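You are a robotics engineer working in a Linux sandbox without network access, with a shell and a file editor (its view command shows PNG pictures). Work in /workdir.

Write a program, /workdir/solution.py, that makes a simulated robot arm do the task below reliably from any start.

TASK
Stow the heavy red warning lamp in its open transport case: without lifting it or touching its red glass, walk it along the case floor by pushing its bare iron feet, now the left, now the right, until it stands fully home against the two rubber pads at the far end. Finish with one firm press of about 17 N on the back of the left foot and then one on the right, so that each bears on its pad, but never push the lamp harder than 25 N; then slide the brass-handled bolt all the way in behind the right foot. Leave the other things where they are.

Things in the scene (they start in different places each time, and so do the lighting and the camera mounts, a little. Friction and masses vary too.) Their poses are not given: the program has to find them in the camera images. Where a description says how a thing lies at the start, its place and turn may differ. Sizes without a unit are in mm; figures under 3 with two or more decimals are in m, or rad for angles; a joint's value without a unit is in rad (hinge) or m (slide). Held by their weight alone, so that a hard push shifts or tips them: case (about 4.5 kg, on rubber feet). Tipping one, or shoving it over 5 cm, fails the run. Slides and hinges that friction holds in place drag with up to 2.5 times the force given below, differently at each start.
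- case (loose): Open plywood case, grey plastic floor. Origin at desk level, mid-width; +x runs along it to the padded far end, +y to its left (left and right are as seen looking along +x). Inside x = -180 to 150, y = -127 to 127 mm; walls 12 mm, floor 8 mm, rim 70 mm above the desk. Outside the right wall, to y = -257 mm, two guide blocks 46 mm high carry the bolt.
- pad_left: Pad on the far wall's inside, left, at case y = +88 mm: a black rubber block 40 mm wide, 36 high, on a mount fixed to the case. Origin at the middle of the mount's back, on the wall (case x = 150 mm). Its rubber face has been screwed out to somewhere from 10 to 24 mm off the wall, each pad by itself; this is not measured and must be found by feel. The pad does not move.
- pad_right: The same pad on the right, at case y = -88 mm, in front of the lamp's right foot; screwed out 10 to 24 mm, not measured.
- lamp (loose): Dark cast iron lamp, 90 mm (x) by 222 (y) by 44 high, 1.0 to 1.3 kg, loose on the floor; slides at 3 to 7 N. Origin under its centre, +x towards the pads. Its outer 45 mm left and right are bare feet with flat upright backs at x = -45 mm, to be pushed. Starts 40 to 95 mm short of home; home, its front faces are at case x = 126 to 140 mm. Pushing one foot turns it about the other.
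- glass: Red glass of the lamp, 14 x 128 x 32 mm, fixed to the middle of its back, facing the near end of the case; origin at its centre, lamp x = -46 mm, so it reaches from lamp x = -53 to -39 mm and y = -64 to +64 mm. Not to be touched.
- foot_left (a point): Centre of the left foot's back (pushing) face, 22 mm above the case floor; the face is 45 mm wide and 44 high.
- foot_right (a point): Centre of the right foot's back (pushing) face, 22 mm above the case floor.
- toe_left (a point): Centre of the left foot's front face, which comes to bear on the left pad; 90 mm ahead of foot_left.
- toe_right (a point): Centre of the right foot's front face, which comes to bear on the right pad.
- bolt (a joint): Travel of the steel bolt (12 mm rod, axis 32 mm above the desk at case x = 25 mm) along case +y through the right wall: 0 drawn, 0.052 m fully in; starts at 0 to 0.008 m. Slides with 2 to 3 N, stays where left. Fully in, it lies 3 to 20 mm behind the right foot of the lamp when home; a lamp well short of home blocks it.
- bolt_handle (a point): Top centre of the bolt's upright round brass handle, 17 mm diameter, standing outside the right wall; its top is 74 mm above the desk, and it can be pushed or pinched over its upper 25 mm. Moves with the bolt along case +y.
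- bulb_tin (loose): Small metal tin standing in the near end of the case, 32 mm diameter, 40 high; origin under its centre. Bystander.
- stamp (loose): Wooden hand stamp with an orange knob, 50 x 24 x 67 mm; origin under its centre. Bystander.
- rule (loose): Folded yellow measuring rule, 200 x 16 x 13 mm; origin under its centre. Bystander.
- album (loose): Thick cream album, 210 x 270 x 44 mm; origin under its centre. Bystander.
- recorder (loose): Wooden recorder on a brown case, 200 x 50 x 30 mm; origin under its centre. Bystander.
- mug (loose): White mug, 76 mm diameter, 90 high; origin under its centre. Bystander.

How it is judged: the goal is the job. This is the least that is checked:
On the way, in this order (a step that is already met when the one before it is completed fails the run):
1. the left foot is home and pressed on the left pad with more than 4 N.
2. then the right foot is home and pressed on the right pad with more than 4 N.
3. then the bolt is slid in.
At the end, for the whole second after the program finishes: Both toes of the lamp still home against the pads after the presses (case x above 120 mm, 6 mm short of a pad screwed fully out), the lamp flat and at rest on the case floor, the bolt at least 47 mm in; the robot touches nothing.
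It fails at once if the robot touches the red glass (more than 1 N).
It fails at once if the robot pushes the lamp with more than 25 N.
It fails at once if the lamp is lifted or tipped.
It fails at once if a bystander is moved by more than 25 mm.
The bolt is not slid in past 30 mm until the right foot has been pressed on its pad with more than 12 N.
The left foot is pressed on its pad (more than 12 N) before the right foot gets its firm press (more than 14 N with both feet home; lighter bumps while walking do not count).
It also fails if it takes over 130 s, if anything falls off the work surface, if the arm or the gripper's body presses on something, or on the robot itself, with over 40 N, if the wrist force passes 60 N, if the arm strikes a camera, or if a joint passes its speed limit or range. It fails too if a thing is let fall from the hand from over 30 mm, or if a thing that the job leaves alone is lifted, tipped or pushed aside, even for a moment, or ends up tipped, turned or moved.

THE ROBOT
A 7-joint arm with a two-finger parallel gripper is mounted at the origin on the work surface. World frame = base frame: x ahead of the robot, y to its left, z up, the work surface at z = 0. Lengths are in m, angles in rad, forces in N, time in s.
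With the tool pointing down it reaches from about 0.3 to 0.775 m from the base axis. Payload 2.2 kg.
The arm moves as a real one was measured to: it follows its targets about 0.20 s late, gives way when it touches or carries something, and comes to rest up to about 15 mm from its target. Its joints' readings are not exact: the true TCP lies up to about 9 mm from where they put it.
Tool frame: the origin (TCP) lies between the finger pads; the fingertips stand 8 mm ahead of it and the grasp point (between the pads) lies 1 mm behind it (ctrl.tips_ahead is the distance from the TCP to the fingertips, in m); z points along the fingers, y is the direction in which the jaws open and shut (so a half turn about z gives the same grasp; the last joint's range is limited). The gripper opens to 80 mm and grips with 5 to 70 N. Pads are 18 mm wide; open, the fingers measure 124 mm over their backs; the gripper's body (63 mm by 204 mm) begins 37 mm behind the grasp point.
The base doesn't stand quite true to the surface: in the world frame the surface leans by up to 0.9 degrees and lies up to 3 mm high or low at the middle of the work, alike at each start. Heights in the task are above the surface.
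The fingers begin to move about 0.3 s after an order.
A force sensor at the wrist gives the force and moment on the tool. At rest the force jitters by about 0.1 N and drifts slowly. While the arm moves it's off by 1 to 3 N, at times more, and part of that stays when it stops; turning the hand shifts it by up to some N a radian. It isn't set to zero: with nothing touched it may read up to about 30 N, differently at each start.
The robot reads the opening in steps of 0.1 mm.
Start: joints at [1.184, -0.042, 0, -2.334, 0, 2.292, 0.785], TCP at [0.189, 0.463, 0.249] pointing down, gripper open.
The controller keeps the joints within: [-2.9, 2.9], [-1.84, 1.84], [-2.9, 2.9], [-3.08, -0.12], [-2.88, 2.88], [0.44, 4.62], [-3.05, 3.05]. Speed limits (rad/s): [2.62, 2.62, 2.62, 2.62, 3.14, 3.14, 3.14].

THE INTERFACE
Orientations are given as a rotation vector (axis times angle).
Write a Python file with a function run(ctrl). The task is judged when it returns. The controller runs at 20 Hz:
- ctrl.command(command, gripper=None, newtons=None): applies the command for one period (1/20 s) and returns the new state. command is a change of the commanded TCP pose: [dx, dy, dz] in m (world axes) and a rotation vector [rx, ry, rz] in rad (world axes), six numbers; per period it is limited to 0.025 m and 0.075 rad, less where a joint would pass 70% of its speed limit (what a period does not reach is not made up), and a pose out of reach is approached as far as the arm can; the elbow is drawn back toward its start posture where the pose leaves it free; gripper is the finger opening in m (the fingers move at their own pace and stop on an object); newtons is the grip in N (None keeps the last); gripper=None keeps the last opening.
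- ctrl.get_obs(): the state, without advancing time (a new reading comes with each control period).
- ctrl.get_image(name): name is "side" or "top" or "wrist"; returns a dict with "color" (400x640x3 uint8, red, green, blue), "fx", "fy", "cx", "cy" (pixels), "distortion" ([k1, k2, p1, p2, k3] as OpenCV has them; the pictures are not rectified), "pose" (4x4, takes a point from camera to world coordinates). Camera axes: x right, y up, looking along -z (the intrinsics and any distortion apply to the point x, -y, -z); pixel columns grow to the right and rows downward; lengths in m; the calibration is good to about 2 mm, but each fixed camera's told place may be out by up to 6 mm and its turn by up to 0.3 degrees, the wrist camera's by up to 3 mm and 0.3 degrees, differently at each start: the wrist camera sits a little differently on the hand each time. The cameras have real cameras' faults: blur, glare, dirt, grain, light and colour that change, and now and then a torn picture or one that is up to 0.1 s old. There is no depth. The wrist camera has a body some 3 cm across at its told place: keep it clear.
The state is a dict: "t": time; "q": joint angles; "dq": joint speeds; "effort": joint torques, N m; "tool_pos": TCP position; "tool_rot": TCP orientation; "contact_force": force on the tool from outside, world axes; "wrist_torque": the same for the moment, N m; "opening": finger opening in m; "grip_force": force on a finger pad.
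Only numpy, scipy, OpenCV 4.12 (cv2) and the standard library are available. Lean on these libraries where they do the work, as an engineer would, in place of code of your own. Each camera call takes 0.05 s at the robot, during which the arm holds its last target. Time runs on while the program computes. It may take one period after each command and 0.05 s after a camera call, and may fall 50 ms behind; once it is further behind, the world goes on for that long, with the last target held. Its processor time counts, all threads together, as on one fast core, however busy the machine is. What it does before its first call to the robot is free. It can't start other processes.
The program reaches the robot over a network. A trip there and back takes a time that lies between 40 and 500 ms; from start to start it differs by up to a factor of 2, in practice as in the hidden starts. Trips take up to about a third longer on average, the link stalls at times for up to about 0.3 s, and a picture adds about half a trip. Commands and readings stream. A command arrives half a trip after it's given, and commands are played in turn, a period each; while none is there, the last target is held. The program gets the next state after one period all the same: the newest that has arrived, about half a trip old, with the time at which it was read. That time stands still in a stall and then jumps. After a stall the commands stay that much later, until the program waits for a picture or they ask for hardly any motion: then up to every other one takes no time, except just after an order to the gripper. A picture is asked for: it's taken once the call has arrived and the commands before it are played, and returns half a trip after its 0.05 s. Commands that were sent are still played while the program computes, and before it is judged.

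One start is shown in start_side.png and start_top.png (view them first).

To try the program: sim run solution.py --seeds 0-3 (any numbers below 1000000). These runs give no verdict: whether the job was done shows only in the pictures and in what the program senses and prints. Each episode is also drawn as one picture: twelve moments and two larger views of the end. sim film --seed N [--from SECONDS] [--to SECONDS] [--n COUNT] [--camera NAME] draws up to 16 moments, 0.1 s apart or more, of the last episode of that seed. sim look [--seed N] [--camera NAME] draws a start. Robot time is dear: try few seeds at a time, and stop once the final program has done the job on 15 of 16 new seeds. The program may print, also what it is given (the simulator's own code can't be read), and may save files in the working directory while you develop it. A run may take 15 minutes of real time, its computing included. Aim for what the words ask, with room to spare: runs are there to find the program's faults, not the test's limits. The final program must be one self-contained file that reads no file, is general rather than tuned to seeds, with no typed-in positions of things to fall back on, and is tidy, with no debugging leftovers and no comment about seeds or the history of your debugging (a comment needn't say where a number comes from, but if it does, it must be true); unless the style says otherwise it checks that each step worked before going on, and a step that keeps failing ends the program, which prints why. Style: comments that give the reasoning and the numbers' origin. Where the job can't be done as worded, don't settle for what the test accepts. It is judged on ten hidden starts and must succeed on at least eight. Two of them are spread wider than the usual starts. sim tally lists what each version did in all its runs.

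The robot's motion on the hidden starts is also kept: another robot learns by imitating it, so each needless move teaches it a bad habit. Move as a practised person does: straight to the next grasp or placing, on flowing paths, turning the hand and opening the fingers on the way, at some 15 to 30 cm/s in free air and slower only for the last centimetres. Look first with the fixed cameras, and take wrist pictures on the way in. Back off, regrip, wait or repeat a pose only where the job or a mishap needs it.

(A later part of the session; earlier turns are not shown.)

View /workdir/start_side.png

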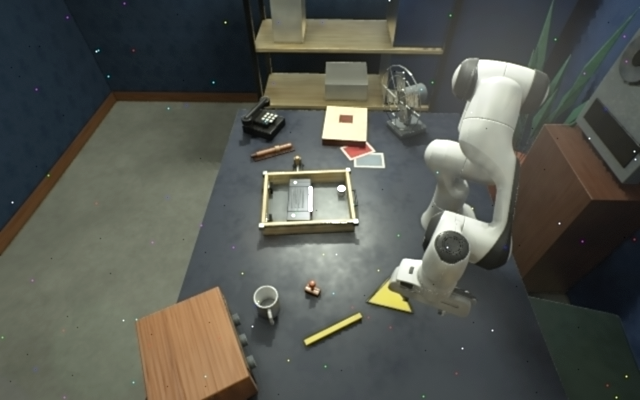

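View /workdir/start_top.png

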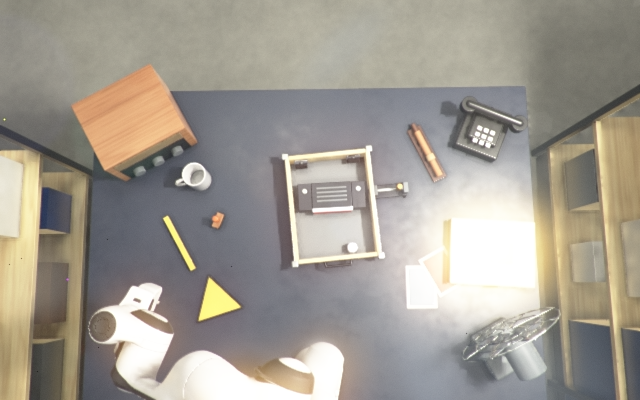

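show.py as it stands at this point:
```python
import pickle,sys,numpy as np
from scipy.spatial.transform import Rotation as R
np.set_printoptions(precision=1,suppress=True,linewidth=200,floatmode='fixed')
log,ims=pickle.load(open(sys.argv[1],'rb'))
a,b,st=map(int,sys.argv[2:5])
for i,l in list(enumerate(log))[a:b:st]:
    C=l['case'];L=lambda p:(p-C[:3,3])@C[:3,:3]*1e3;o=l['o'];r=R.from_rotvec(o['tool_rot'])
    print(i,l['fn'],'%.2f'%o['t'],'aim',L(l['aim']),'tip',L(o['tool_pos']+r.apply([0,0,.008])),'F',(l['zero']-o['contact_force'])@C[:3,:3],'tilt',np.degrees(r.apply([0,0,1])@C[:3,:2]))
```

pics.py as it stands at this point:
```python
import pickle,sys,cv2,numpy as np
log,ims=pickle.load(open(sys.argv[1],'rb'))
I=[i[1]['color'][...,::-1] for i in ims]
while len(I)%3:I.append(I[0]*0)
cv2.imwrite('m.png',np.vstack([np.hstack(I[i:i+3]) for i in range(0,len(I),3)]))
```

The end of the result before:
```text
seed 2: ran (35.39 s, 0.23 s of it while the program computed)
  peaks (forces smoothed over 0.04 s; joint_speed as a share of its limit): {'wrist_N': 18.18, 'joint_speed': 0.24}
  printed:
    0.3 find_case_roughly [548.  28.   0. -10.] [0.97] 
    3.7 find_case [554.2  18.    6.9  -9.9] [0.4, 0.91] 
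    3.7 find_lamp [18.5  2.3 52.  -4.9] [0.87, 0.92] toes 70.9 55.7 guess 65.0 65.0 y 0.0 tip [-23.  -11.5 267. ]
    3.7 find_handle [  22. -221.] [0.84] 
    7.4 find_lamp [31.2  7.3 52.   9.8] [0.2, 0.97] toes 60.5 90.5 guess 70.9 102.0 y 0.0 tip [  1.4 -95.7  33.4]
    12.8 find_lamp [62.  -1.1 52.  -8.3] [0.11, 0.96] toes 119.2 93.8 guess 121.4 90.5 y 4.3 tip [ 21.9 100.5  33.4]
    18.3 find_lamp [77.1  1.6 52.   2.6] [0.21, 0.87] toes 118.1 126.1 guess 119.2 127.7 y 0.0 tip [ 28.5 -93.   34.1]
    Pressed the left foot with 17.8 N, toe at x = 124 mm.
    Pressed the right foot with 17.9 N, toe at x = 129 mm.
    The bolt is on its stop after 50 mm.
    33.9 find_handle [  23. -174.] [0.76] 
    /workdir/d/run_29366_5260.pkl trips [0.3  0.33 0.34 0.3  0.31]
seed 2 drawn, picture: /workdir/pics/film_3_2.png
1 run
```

```bash
cd /workdir; python3 show.py d/run_29366_5260.pkl 60 2000 4; python3 pics.py d/run_29366_5260.pkl
```

View /workdir/m.png

View /workdir/pics/film_3_2.png

```text
60 move 4.12 aim [-28.8  -8.8 246.8] tip [-28.3  -3.0 260.6] F [ 0.4  0.6 -0.3] tilt [ 0.0 -7.9]
64 move 4.31 aim [-36.5 -25.3 209.6] tip [-28.3  -3.0 260.6] F [ 0.3  0.5 -0.4] tilt [ 0.0 -7.9]
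68 move 4.51 aim [-46.6 -46.6 161.4] tip [-28.2  -5.2 258.3] F [ 1.2 -0.4 -1.5] tilt [-0.2 -8.0]
72 move 4.71 aim [-56.7 -68.0 113.2] tip [-30.4 -15.2 240.0] F [-0.3  1.1 -2.6] tilt [-0.6 -8.1]
76 move 4.91 aim [-64.0 -83.6  66.0] tip [-38.3 -34.0 196.7] F [0.3 1.3 0.7] tilt [-0.8 -6.9]
80 move 5.12 aim [-63.1 -84.5  36.4] tip [-50.3 -57.2 144.9] F [0.2 1.8 1.3] tilt [-1.1 -5.1]
84 move 5.32 aim [-54.4 -84.5  31.0] tip [-61.5 -76.8  98.2] F [0.2 0.2 1.9] tilt [-1.1 -3.1]
88 push 5.53 aim [-45.4 -86.3  31.0] tip [-68.1 -86.3  56.2] F [ 2.3  0.7 -0.1] tilt [-1.2 -1.7]
92 push 5.72 aim [-36.4 -87.1  31.0] tip [-69.5 -86.1  34.2] F [ 0.3  0.5 -0.0] tilt [-1.5 -1.0]
96 push 5.92 aim [-27.4 -89.0  31.5] tip [-57.9 -85.9  32.4] F [ 0.6  1.0 -0.6] tilt [-1.0 -0.8]
100 push 6.12 aim [-18.4 -91.1  31.2] tip [-46.6 -86.9  34.3] F [ 2.5  0.5 -0.7] tilt [-0.1 -0.6]
104 push 6.28 aim [ -9.4 -93.1  30.7] tip [-41.2 -88.1  34.2] F [ 1.8  0.9 -0.5] tilt [-0.2 -0.5]
108 push 6.50 aim [ -0.4 -95.1  30.5] tip [-32.7 -90.0  34.1] F [ 2.3  1.0 -1.1] tilt [-0.3 -0.3]
112 push 6.72 aim [  7.3 -96.9  30.3] tip [-23.2 -91.7  33.9] F [ 1.2 -0.2 -0.1] tilt [-0.3 -0.2]
116 move 7.45 aim [  5.2 -96.9  30.8] tip [  1.8 -95.7  33.4] F [ 2.2  0.2 -2.2] tilt [-0.2  0.3]
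120 move 7.62 aim [ -7.5 -95.8  39.0] tip [  1.9 -95.7  33.4] F [ 2.2  0.3 -2.1] tilt [-0.2  0.3]
124 move 7.84 aim [-12.7 -93.9  63.9] tip [  1.9 -95.7  33.4] F [ 2.5  0.6 -2.0] tilt [-0.2  0.2]
128 move 8.04 aim [-18.8 -75.0  75.5] tip [  0.7 -95.3  32.7] F [ 0.4 -0.3 -0.6] tilt [-0.3  0.2]
132 move 8.26 aim [-29.6 -31.9  76.0] tip [ -2.0 -94.0  40.1] F [ 0.4 -0.0  0.8] tilt [-0.4  0.2]
136 move 8.46 aim [-42.6  19.9  76.0] tip [ -4.4 -86.5  60.9] F [-1.6  1.4 -0.6] tilt [-0.2  0.6]
140 move 8.66 aim [-53.8  64.7  75.9] tip [-13.6 -56.4  70.4] F [-0.8  0.6  0.1] tilt [-0.3  0.8]
144 move 8.86 aim [-59.2  86.2  65.8] tip [-29.1  -2.1  69.8] F [ 1.1  1.2 -0.3] tilt [-0.8  0.9]
148 move 9.04 aim [-59.5  89.3  41.4] tip [-43.3  46.9  69.5] F [ 0.6 -0.2 -1.0] tilt [-1.0  0.8]
152 move 9.26 aim [-52.9  89.3  31.0] tip [-56.1  82.3  69.6] F [ 0.2 -1.1  0.1] tilt [-1.1  0.8]
156 push 9.42 aim [-43.3  90.2  31.0] tip [-61.1  89.8  64.3] F [ 0.9 -0.5 -1.3] tilt [-1.4  0.6]
160 push 9.62 aim [-34.3  91.1  31.0] tip [-64.2  88.6  44.2] F [0.7 0.9 0.6] tilt [-1.5  0.5]
164 push 9.84 aim [-25.3  92.9  31.3] tip [-59.0  88.8  32.2] F [0.3 0.5 0.2] tilt [-1.6  0.4]
168 push 10.03 aim [-16.3  94.1  31.4] tip [-48.7  90.8  33.3] F [ 0.6 -0.6 -1.1] tilt [-0.9  0.6]
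172 push 10.26 aim [-7.3 95.0 31.0] tip [-40.1  92.9  33.7] F [ 1.8  0.9 -1.4] tilt [-0.6  0.8]
176 push 10.44 aim [ 1.7 95.8 30.8] tip [-33.6  95.1  33.8] F [ 1.8 -0.1 -0.3] tilt [-0.6  0.8]
180 push 10.63 aim [10.7 96.3 30.7] tip [-25.4  96.9  33.7] F [ 1.6 -0.4  0.5] tilt [-0.6  0.8]
184 push 10.83 aim [19.7 96.9 30.6] tip [-16.4  98.3  33.6] F [ 2.0  0.5 -0.9] tilt [-0.6  0.8]
188 push 11.04 aim [28.7 97.5 30.5] tip [-7.0 99.4 33.5] F [ 1.7 -0.5 -0.9] tilt [-0.6  0.8]
192 push 11.26 aim [37.7 97.6 32.1] tip [  2.6 100.1  33.4] F [ 1.9 -0.6 -1.0] tilt [-0.6  0.8]
196 push 11.46 aim [43.1 97.6 33.2] tip [ 11.3 100.6  33.4] F [ 2.0 -0.5 -1.0] tilt [-0.7  0.8]
200 push 11.66 aim [44.1 97.6 33.4] tip [ 20.3 100.9  33.4] F [ 1.8 -0.7  0.1] tilt [-0.7  0.8]
204 push 11.86 aim [43.3 97.6 33.3] tip [ 21.9 100.7  33.3] F [ 8.1  0.5 -3.0] tilt [-1.6  0.5]
208 push 12.05 aim [44.8 97.6 33.5] tip [ 21.9 100.6  33.4] F [ 8.6  0.4 -2.7] tilt [-2.1  0.3]
212 push 12.25 aim [45.7 97.6 33.7] tip [ 21.9 100.6  33.4] F [ 9.0  0.4 -2.8] tilt [-2.2  0.3]
216 move 12.97 aim [39.1 98.2 33.7] tip [ 21.9 100.5  33.4] F [ 9.8  0.6 -2.9] tilt [-2.4  0.2]
220 move 13.20 aim [ 18.0 100.0  36.6] tip [ 21.9 100.5  33.4] F [ 9.9  0.4 -2.8] tilt [-2.4  0.2]
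224 move 13.38 aim [  9.0 100.4  57.8] tip [ 21.9 100.5  33.4] F [ 9.8  0.5 -2.9] tilt [-2.4  0.2]
228 move 13.57 aim [ 4.9 87.8 73.5] tip [ 21.2 100.6  33.1] F [ 2.5  0.9 -3.0] tilt [-2.3  0.2]
232 move 13.78 aim [-2.0 51.3 76.0] tip [ 18.0 101.2  36.4] F [0.2 0.8 0.7] tilt [-1.9  0.3]
236 move 13.98 aim [-11.5  -1.1  76.0] tip [ 16.7 101.1  54.7] F [-0.2 -0.8 -0.7] tilt [-0.9  0.7]
240 move 14.18 aim [-20.4 -50.4  76.0] tip [11.4 84.3 67.7] F [-0.5 -1.2 -1.4] tilt [-0.6  0.5]
244 move 14.40 aim [-25.5 -78.1  69.7] tip [ 2.6 30.3 68.6] F [-0.9  1.1  1.3] tilt [-1.5 -0.1]
248 move 14.58 aim [-26.6 -84.7  48.1] tip [ -5.4 -22.9  67.2] F [ 1.6 -0.7 -0.2] tilt [-1.7 -0.3]
252 move 14.78 aim [-22.4 -84.7  31.2] tip [-14.9 -67.3  67.1] F [ 1.1  1.3 -1.2] tilt [-1.7 -0.4]
256 push 15.00 aim [-12.2 -85.4  31.0] tip [-22.7 -84.5  61.1] F [ 0.8  0.5 -0.7] tilt [-1.5 -0.4]
260 push 15.18 aim [ -3.2 -86.4  31.0] tip [-26.6 -85.5  47.8] F [ 1.0 -1.0 -0.1] tilt [-1.3 -0.5]
264 push 15.39 aim [  5.8 -87.6  31.0] tip [-26.7 -85.4  33.1] F [ 0.7 -0.0  0.1] tilt [-1.5 -0.6]
268 push 15.60 aim [ 14.8 -89.2  31.4] tip [-15.3 -85.7  33.4] F [ 0.5  0.2 -0.5] tilt [-0.7 -0.6]
272 push 15.79 aim [ 23.8 -90.7  30.9] tip [ -5.3 -86.8  34.3] F [ 2.6 -0.2 -1.4] tilt [-0.1 -0.5]
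276 push 15.99 aim [ 32.8 -91.6  31.2] tip [  1.3 -88.7  34.2] F [ 1.8  0.7 -0.8] tilt [-0.3 -0.5]
280 push 16.18 aim [ 41.8 -91.6  33.0] tip [  9.3 -90.5  34.1] F [ 1.9  0.1 -0.7] tilt [-0.3 -0.5]
284 push 16.40 aim [ 45.0 -91.6  33.7] tip [ 18.9 -92.2  33.9] F [ 1.4  0.5 -0.9] tilt [-0.3 -0.5]
288 push 16.58 aim [ 45.7 -91.6  33.8] tip [ 26.6 -92.8  34.0] F [1.7 0.6 0.3] tilt [-0.4 -0.5]
292 push 16.79 aim [ 46.0 -91.6  33.9] tip [ 28.5 -92.9  34.0] F [ 6.9  1.0 -2.4] tilt [-1.2 -0.4]
296 push 16.98 aim [ 48.6 -91.6  34.4] tip [ 28.4 -92.9  34.0] F [ 7.0  0.9 -1.7] tilt [-1.5 -0.4]
300 push 17.19 aim [ 49.9 -91.6  34.7] tip [ 28.4 -93.0  34.1] F [ 8.0  1.1 -2.0] tilt [-1.7 -0.4]
304 push 17.38 aim [ 50.4 -91.6  34.8] tip [ 28.4 -93.0  34.1] F [ 8.2  0.9 -1.8] tilt [-1.7 -0.4]
308 push 17.60 aim [ 50.6 -91.6  34.8] tip [ 28.5 -93.0  34.1] F [ 9.0  1.1 -2.1] tilt [-2.0 -0.3]
312 move 18.30 aim [ 49.7 -91.7  34.8] tip [ 28.5 -93.0  34.1] F [ 9.7  1.0 -2.5] tilt [-2.2 -0.2]
316 move 18.52 aim [ 33.0 -92.4  34.5] tip [ 28.5 -93.0  34.1] F [ 9.8  1.0 -2.3] tilt [-2.2 -0.2]
320 move 18.73 aim [ 18.1 -92.9  45.8] tip [ 28.5 -93.0  34.1] F [ 9.6  1.0 -2.5] tilt [-2.2 -0.2]
324 move 18.93 aim [ 14.1 -88.9  67.7] tip [ 28.1 -93.0  33.8] F [ 5.3  0.6 -3.9] tilt [-2.2 -0.2]
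328 move 18.97 aim [ 11.1 -64.7  76.0] tip [ 28.0 -93.0  33.8] F [ 4.0  0.2 -4.1] tilt [-2.2 -0.2]
332 move 19.32 aim [  7.3 -17.5  76.0] tip [ 24.3 -91.2  45.5] F [ 0.1 -0.2 -0.2] tilt [-1.1 -0.0]
336 move 19.50 aim [ 3.0 35.1 76.0] tip [ 23.8 -88.2  58.9] F [-0.6  0.3  0.4] tilt [-0.3  0.2]
340 move 19.71 aim [-0.2 74.1 74.4] tip [ 20.5 -68.6  68.8] F [-0.0  2.0 -0.5] tilt [-0.2  0.6]
344 move 19.93 aim [-1.5 89.5 60.6] tip [ 13.5 -15.7  70.6] F [ 1.7 -0.1  0.5] tilt [-0.3  1.0]
348 move 20.12 aim [-0.2 90.4 36.1] tip [ 2.0 37.9 71.4] F [-0.4 -1.5  0.2] tilt [-0.4  1.1]
352 move 20.31 aim [ 8.4 90.4 31.0] tip [-5.7 75.7 74.4] F [-0.6 -1.0 -0.9] tilt [-0.4  1.1]
356 push 20.51 aim [17.4 90.4 31.0] tip [-9.5 89.4 66.6] F [ 1.6 -0.3 -0.0] tilt [-0.8  0.9]
360 push 20.70 aim [26.4 90.4 31.4] tip [-10.1  88.8  45.8] F [-0.1 -1.4  1.1] tilt [-1.6  0.7]
364 push 20.93 aim [35.4 90.4 33.2] tip [-1.1 88.9 32.3] F [0.0 0.5 0.2] tilt [-1.6  0.6]
368 push 21.12 aim [44.4 90.4 35.0] tip [10.5 90.3 33.1] F [ 0.4  0.5 -0.0] tilt [-0.8  0.8]
372 push 21.32 aim [53.4 90.4 36.8] tip [19.3 91.2 33.9] F [ 1.8 -0.4 -0.1] tilt [-0.5  0.8]
376 push 21.53 aim [60.8 90.4 38.3] tip [24.7 92.2 33.9] F [ 7.4  1.0 -3.8] tilt [-0.9  0.6]
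380 push 21.70 aim [62.3 90.4 38.6] tip [24.7 92.1 34.2] F [ 9.5  0.7 -1.2] tilt [-1.8  0.3]
384 push 21.91 aim [63.3 90.4 38.8] tip [24.9 92.1 34.5] F [14.3  1.0 -2.0] tilt [-2.9 -0.1]
388 push 22.12 aim [63.1 90.4 38.7] tip [24.8 92.1 34.6] F [16.9  1.2 -2.5] tilt [-3.7 -0.4]
392 push 22.32 aim [62.7 90.4 38.7] tip [24.8 92.1 34.7] F [17.7  1.2 -2.9] tilt [-4.0 -0.5]
396 move 22.53 aim [61.8 90.4 38.6] tip [24.8 92.1 34.7] F [17.8  1.5 -2.6] tilt [-4.1 -0.5]
400 move 22.72 aim [44.2 91.1 37.1] tip [24.8 92.1 34.7] F [17.7  1.3 -2.5] tilt [-4.1 -0.5]
404 move 22.93 aim [19.3 91.9 41.0] tip [24.8 92.1 34.7] F [17.8  1.5 -2.7] tilt [-4.1 -0.5]
408 move 23.09 aim [11.6 91.3 61.4] tip [24.6 92.1 34.5] F [14.2  1.2 -4.6] tilt [-4.1 -0.5]
412 move 23.32 aim [ 9.7 75.3 74.7] tip [23.9 92.5 34.2] F [ 1.1  0.9 -0.5] tilt [-2.8 -0.1]
416 move 23.52 aim [ 8.8 34.3 76.0] tip [20.2 93.4 39.7] F [1.1 0.3 0.7] tilt [-1.9  0.2]
420 move 23.70 aim [  7.9 -19.3  76.0] tip [19.7 91.3 57.3] F [-0.4 -0.6 -0.8] tilt [-0.9  0.4]
424 move 23.92 aim [  7.1 -65.7  75.9] tip [17.6 69.1 69.4] F [ 1.2  0.5 -0.3] tilt [-0.5  0.0]
428 move 24.12 aim [  6.8 -88.1  66.0] tip [16.1 15.9 69.2] F [-0.9 -1.0 -0.0] tilt [-1.3 -0.6]
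432 move 24.32 aim [  7.2 -91.4  41.5] tip [ 15.5 -43.1  68.7] F [ 0.1  1.1 -0.5] tilt [-1.5 -0.8]
436 move 24.52 aim [ 13.7 -91.4  31.0] tip [ 13.0 -82.4  67.4] F [-0.0  2.8 -0.1] tilt [-1.5 -0.9]
440 push 24.72 aim [ 23.4 -91.4  31.0] tip [  8.5 -93.9  60.2] F [0.4 0.6 0.5] tilt [-1.3 -0.9]
444 push 24.91 aim [ 32.4 -90.2  31.0] tip [  5.4 -93.6  42.2] F [ 0.7 -1.8  0.9] tilt [-1.3 -0.9]
448 push 25.06 aim [ 41.4 -90.2  32.7] tip [  6.0 -93.4  32.8] F [ 1.2 -0.9  1.3] tilt [-1.5 -1.0]
452 push 25.31 aim [ 50.4 -90.2  34.5] tip [ 19.9 -92.7  33.6] F [ 0.1 -1.2  1.3] tilt [-0.5 -0.9]
456 push 25.52 aim [ 59.4 -90.2  36.3] tip [ 27.6 -92.0  33.9] F [ 2.8  0.2 -1.8] tilt [-0.2 -0.9]
460 push 25.72 aim [ 65.5 -90.2  37.6] tip [ 29.4 -92.3  34.2] F [ 6.1  0.3 -0.2] tilt [-0.9 -1.0]
464 push 25.93 aim [ 66.9 -90.2  37.8] tip [ 29.5 -92.5  34.3] F [10.8  0.1 -1.9] tilt [-2.0 -1.0]
468 push 26.12 aim [ 67.3 -90.2  37.9] tip [ 29.6 -92.6  34.5] F [15.6  0.5 -2.7] tilt [-3.1 -1.1]
472 push 26.29 aim [ 66.1 -90.2  37.7] tip [ 29.5 -92.7  34.6] F [17.4  0.5 -3.0] tilt [-3.8 -1.1]
476 push 26.52 aim [ 66.3 -90.2  37.7] tip [ 29.5 -92.8  34.6] F [17.9  0.6 -3.3] tilt [-4.1 -1.0]
480 move 26.73 aim [ 59.6 -90.6  37.3] tip [ 29.5 -92.7  34.6] F [18.2  1.0 -3.3] tilt [-4.1 -1.0]
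484 move 26.91 aim [ 34.2 -92.0  36.9] tip [ 29.5 -92.7  34.6] F [18.0  0.9 -3.6] tilt [-4.1 -1.0]
488 move 27.12 aim [ 19.3 -92.7  53.0] tip [ 29.4 -92.7  34.6] F [17.9  0.9 -3.8] tilt [-4.1 -0.9]
492 move 27.32 aim [ 15.8 -94.9  85.8] tip [ 28.9 -92.7  34.2] F [ 7.1 -0.5 -4.2] tilt [-3.8 -0.9]
496 move 27.52 aim [  16.0 -112.3  100.9] tip [ 27.8 -92.6  35.7] F [-0.1 -1.1  1.4] tilt [-2.1 -0.8]
500 move 27.73 aim [  18.8 -151.6  102.0] tip [ 27.6 -92.9  57.0] F [-0.3 -2.2  0.2] tilt [-0.8 -0.6]
504 move 27.93 aim [  22.7 -205.2  102.0] tip [ 27.3 -99.6  86.7] F [ 0.4 -2.1  0.4] tilt [-0.2 -0.5]
508 move 28.10 aim [  25.7 -246.3  100.6] tip [  26.1 -121.7   98.5] F [ 0.7 -2.0 -1.2] tilt [-0.0 -0.6]
512 move 28.32 aim [  26.9 -262.5   86.3] tip [  22.5 -177.8   99.3] F [ 0.6  1.1 -1.2] tilt [-0.2 -1.0]
516 move 28.52 aim [  27.0 -262.2   60.5] tip [  19.1 -230.5  102.6] F [-0.6 -0.9  0.5] tilt [-0.2 -1.2]
520 move 28.70 aim [  27.0 -253.5   55.0] tip [  19.7 -255.7  101.4] F [-1.1  0.0 -0.2] tilt [-0.1 -1.2]
524 push 28.93 aim [  27.8 -244.5   55.0] tip [  18.5 -262.4   85.3] F [ 1.4 -1.0  0.4] tilt [-1.1 -0.9]
528 push 29.12 aim [  29.0 -235.5   55.0] tip [  17.8 -259.8   62.2] F [ 0.4 -0.0  1.8] tilt [-1.6 -0.8]
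532 push 29.32 aim [  29.8 -226.5   55.8] tip [  19.0 -252.8   53.8] F [ 0.4 -0.5  1.6] tilt [-1.7 -0.5]
536 push 29.52 aim [  29.7 -217.5   56.7] tip [  21.9 -244.8   54.4] F [2.3 0.7 0.3] tilt [-1.6 -0.4]
540 push 29.72 aim [  29.2 -208.5   57.1] tip [  22.8 -241.0   54.3] F [ 3.2  1.6 -0.3] tilt [-1.6 -0.4]
544 push 29.92 aim [  28.8 -199.5   57.6] tip [  24.4 -233.6   54.3] F [3.6 2.7 1.1] tilt [-1.5 -0.3]
548 push 30.11 aim [  28.6 -190.5   57.7] tip [  26.2 -224.4   54.3] F [ 2.7  2.2 -0.0] tilt [-1.5 -0.3]
552 push 30.32 aim [  28.6 -181.5   57.7] tip [  27.9 -214.9   54.2] F [ 2.2  2.0 -0.0] tilt [-1.5 -0.2]
556 push 30.52 aim [  28.6 -175.6   57.7] tip [  28.9 -205.7   53.8] F [ 3.1  1.8 -0.4] tilt [-1.5 -0.1]
560 push 30.63 aim [  28.6 -170.8   57.7] tip [  29.6 -200.7   53.7] F [ 2.5  2.2 -0.0] tilt [-1.6 -0.0]
564 push 30.91 aim [  28.6 -168.4   57.7] tip [  29.8 -194.4   53.4] F [ 2.3  6.9 -0.6] tilt [-1.6 -0.0]
568 push 31.12 aim [  28.6 -164.3   57.7] tip [  29.7 -194.4   53.4] F [ 2.2  7.2 -0.8] tilt [-1.6 -0.0]
572 push 31.32 aim [  28.6 -161.9   57.7] tip [  29.7 -194.2   53.4] F [ 2.4  9.8 -0.7] tilt [-1.6 -0.0]
576 push 31.52 aim [  28.6 -160.5   57.7] tip [  29.7 -194.0   53.4] F [ 2.4 10.5 -0.6] tilt [-1.5 -0.0]
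580 push 31.73 aim [  28.6 -160.1   57.7] tip [  29.7 -193.6   53.4] F [ 2.8 12.5 -0.8] tilt [-1.5 -0.0]
584 push 31.93 aim [  28.6 -160.1   57.7] tip [  29.7 -193.4   53.5] F [ 2.6 13.1 -0.7] tilt [-1.5 -0.0]
588 push 32.12 aim [  28.6 -159.9   57.7] tip [  29.7 -193.3   53.5] F [ 2.9 13.9 -0.4] tilt [-1.5 -0.1]
592 move 32.33 aim [  28.7 -166.2   57.1] tip [  29.7 -193.3   53.5] F [ 2.7 13.9 -0.7] tilt [-1.4 -0.1]
596 move 32.48 aim [  29.3 -189.4   56.0] tip [  29.7 -193.3   53.5] F [ 2.8 14.1 -0.6] tilt [-1.4 -0.1]
600 move 32.73 aim [  29.7 -203.3   71.0] tip [  29.6 -193.7   53.5] F [ 2.6 11.2 -0.7] tilt [-1.4 -0.2]
604 move 32.92 aim [  29.7 -207.0  104.5] tip [  29.5 -194.9   53.6] F [ 2.7  4.3 -0.4] tilt [-1.4 -0.2]
608 move 33.12 aim [  29.7 -208.2  121.2] tip [  29.7 -197.5   54.6] F [ 0.9 -0.9  1.7] tilt [-1.3 -0.2]
612 settle 33.33 aim [  29.7 -208.3  122.0] tip [  33.3 -203.9   71.8] F [ 0.9 -1.4  2.3] tilt [-0.6 -0.3]
```

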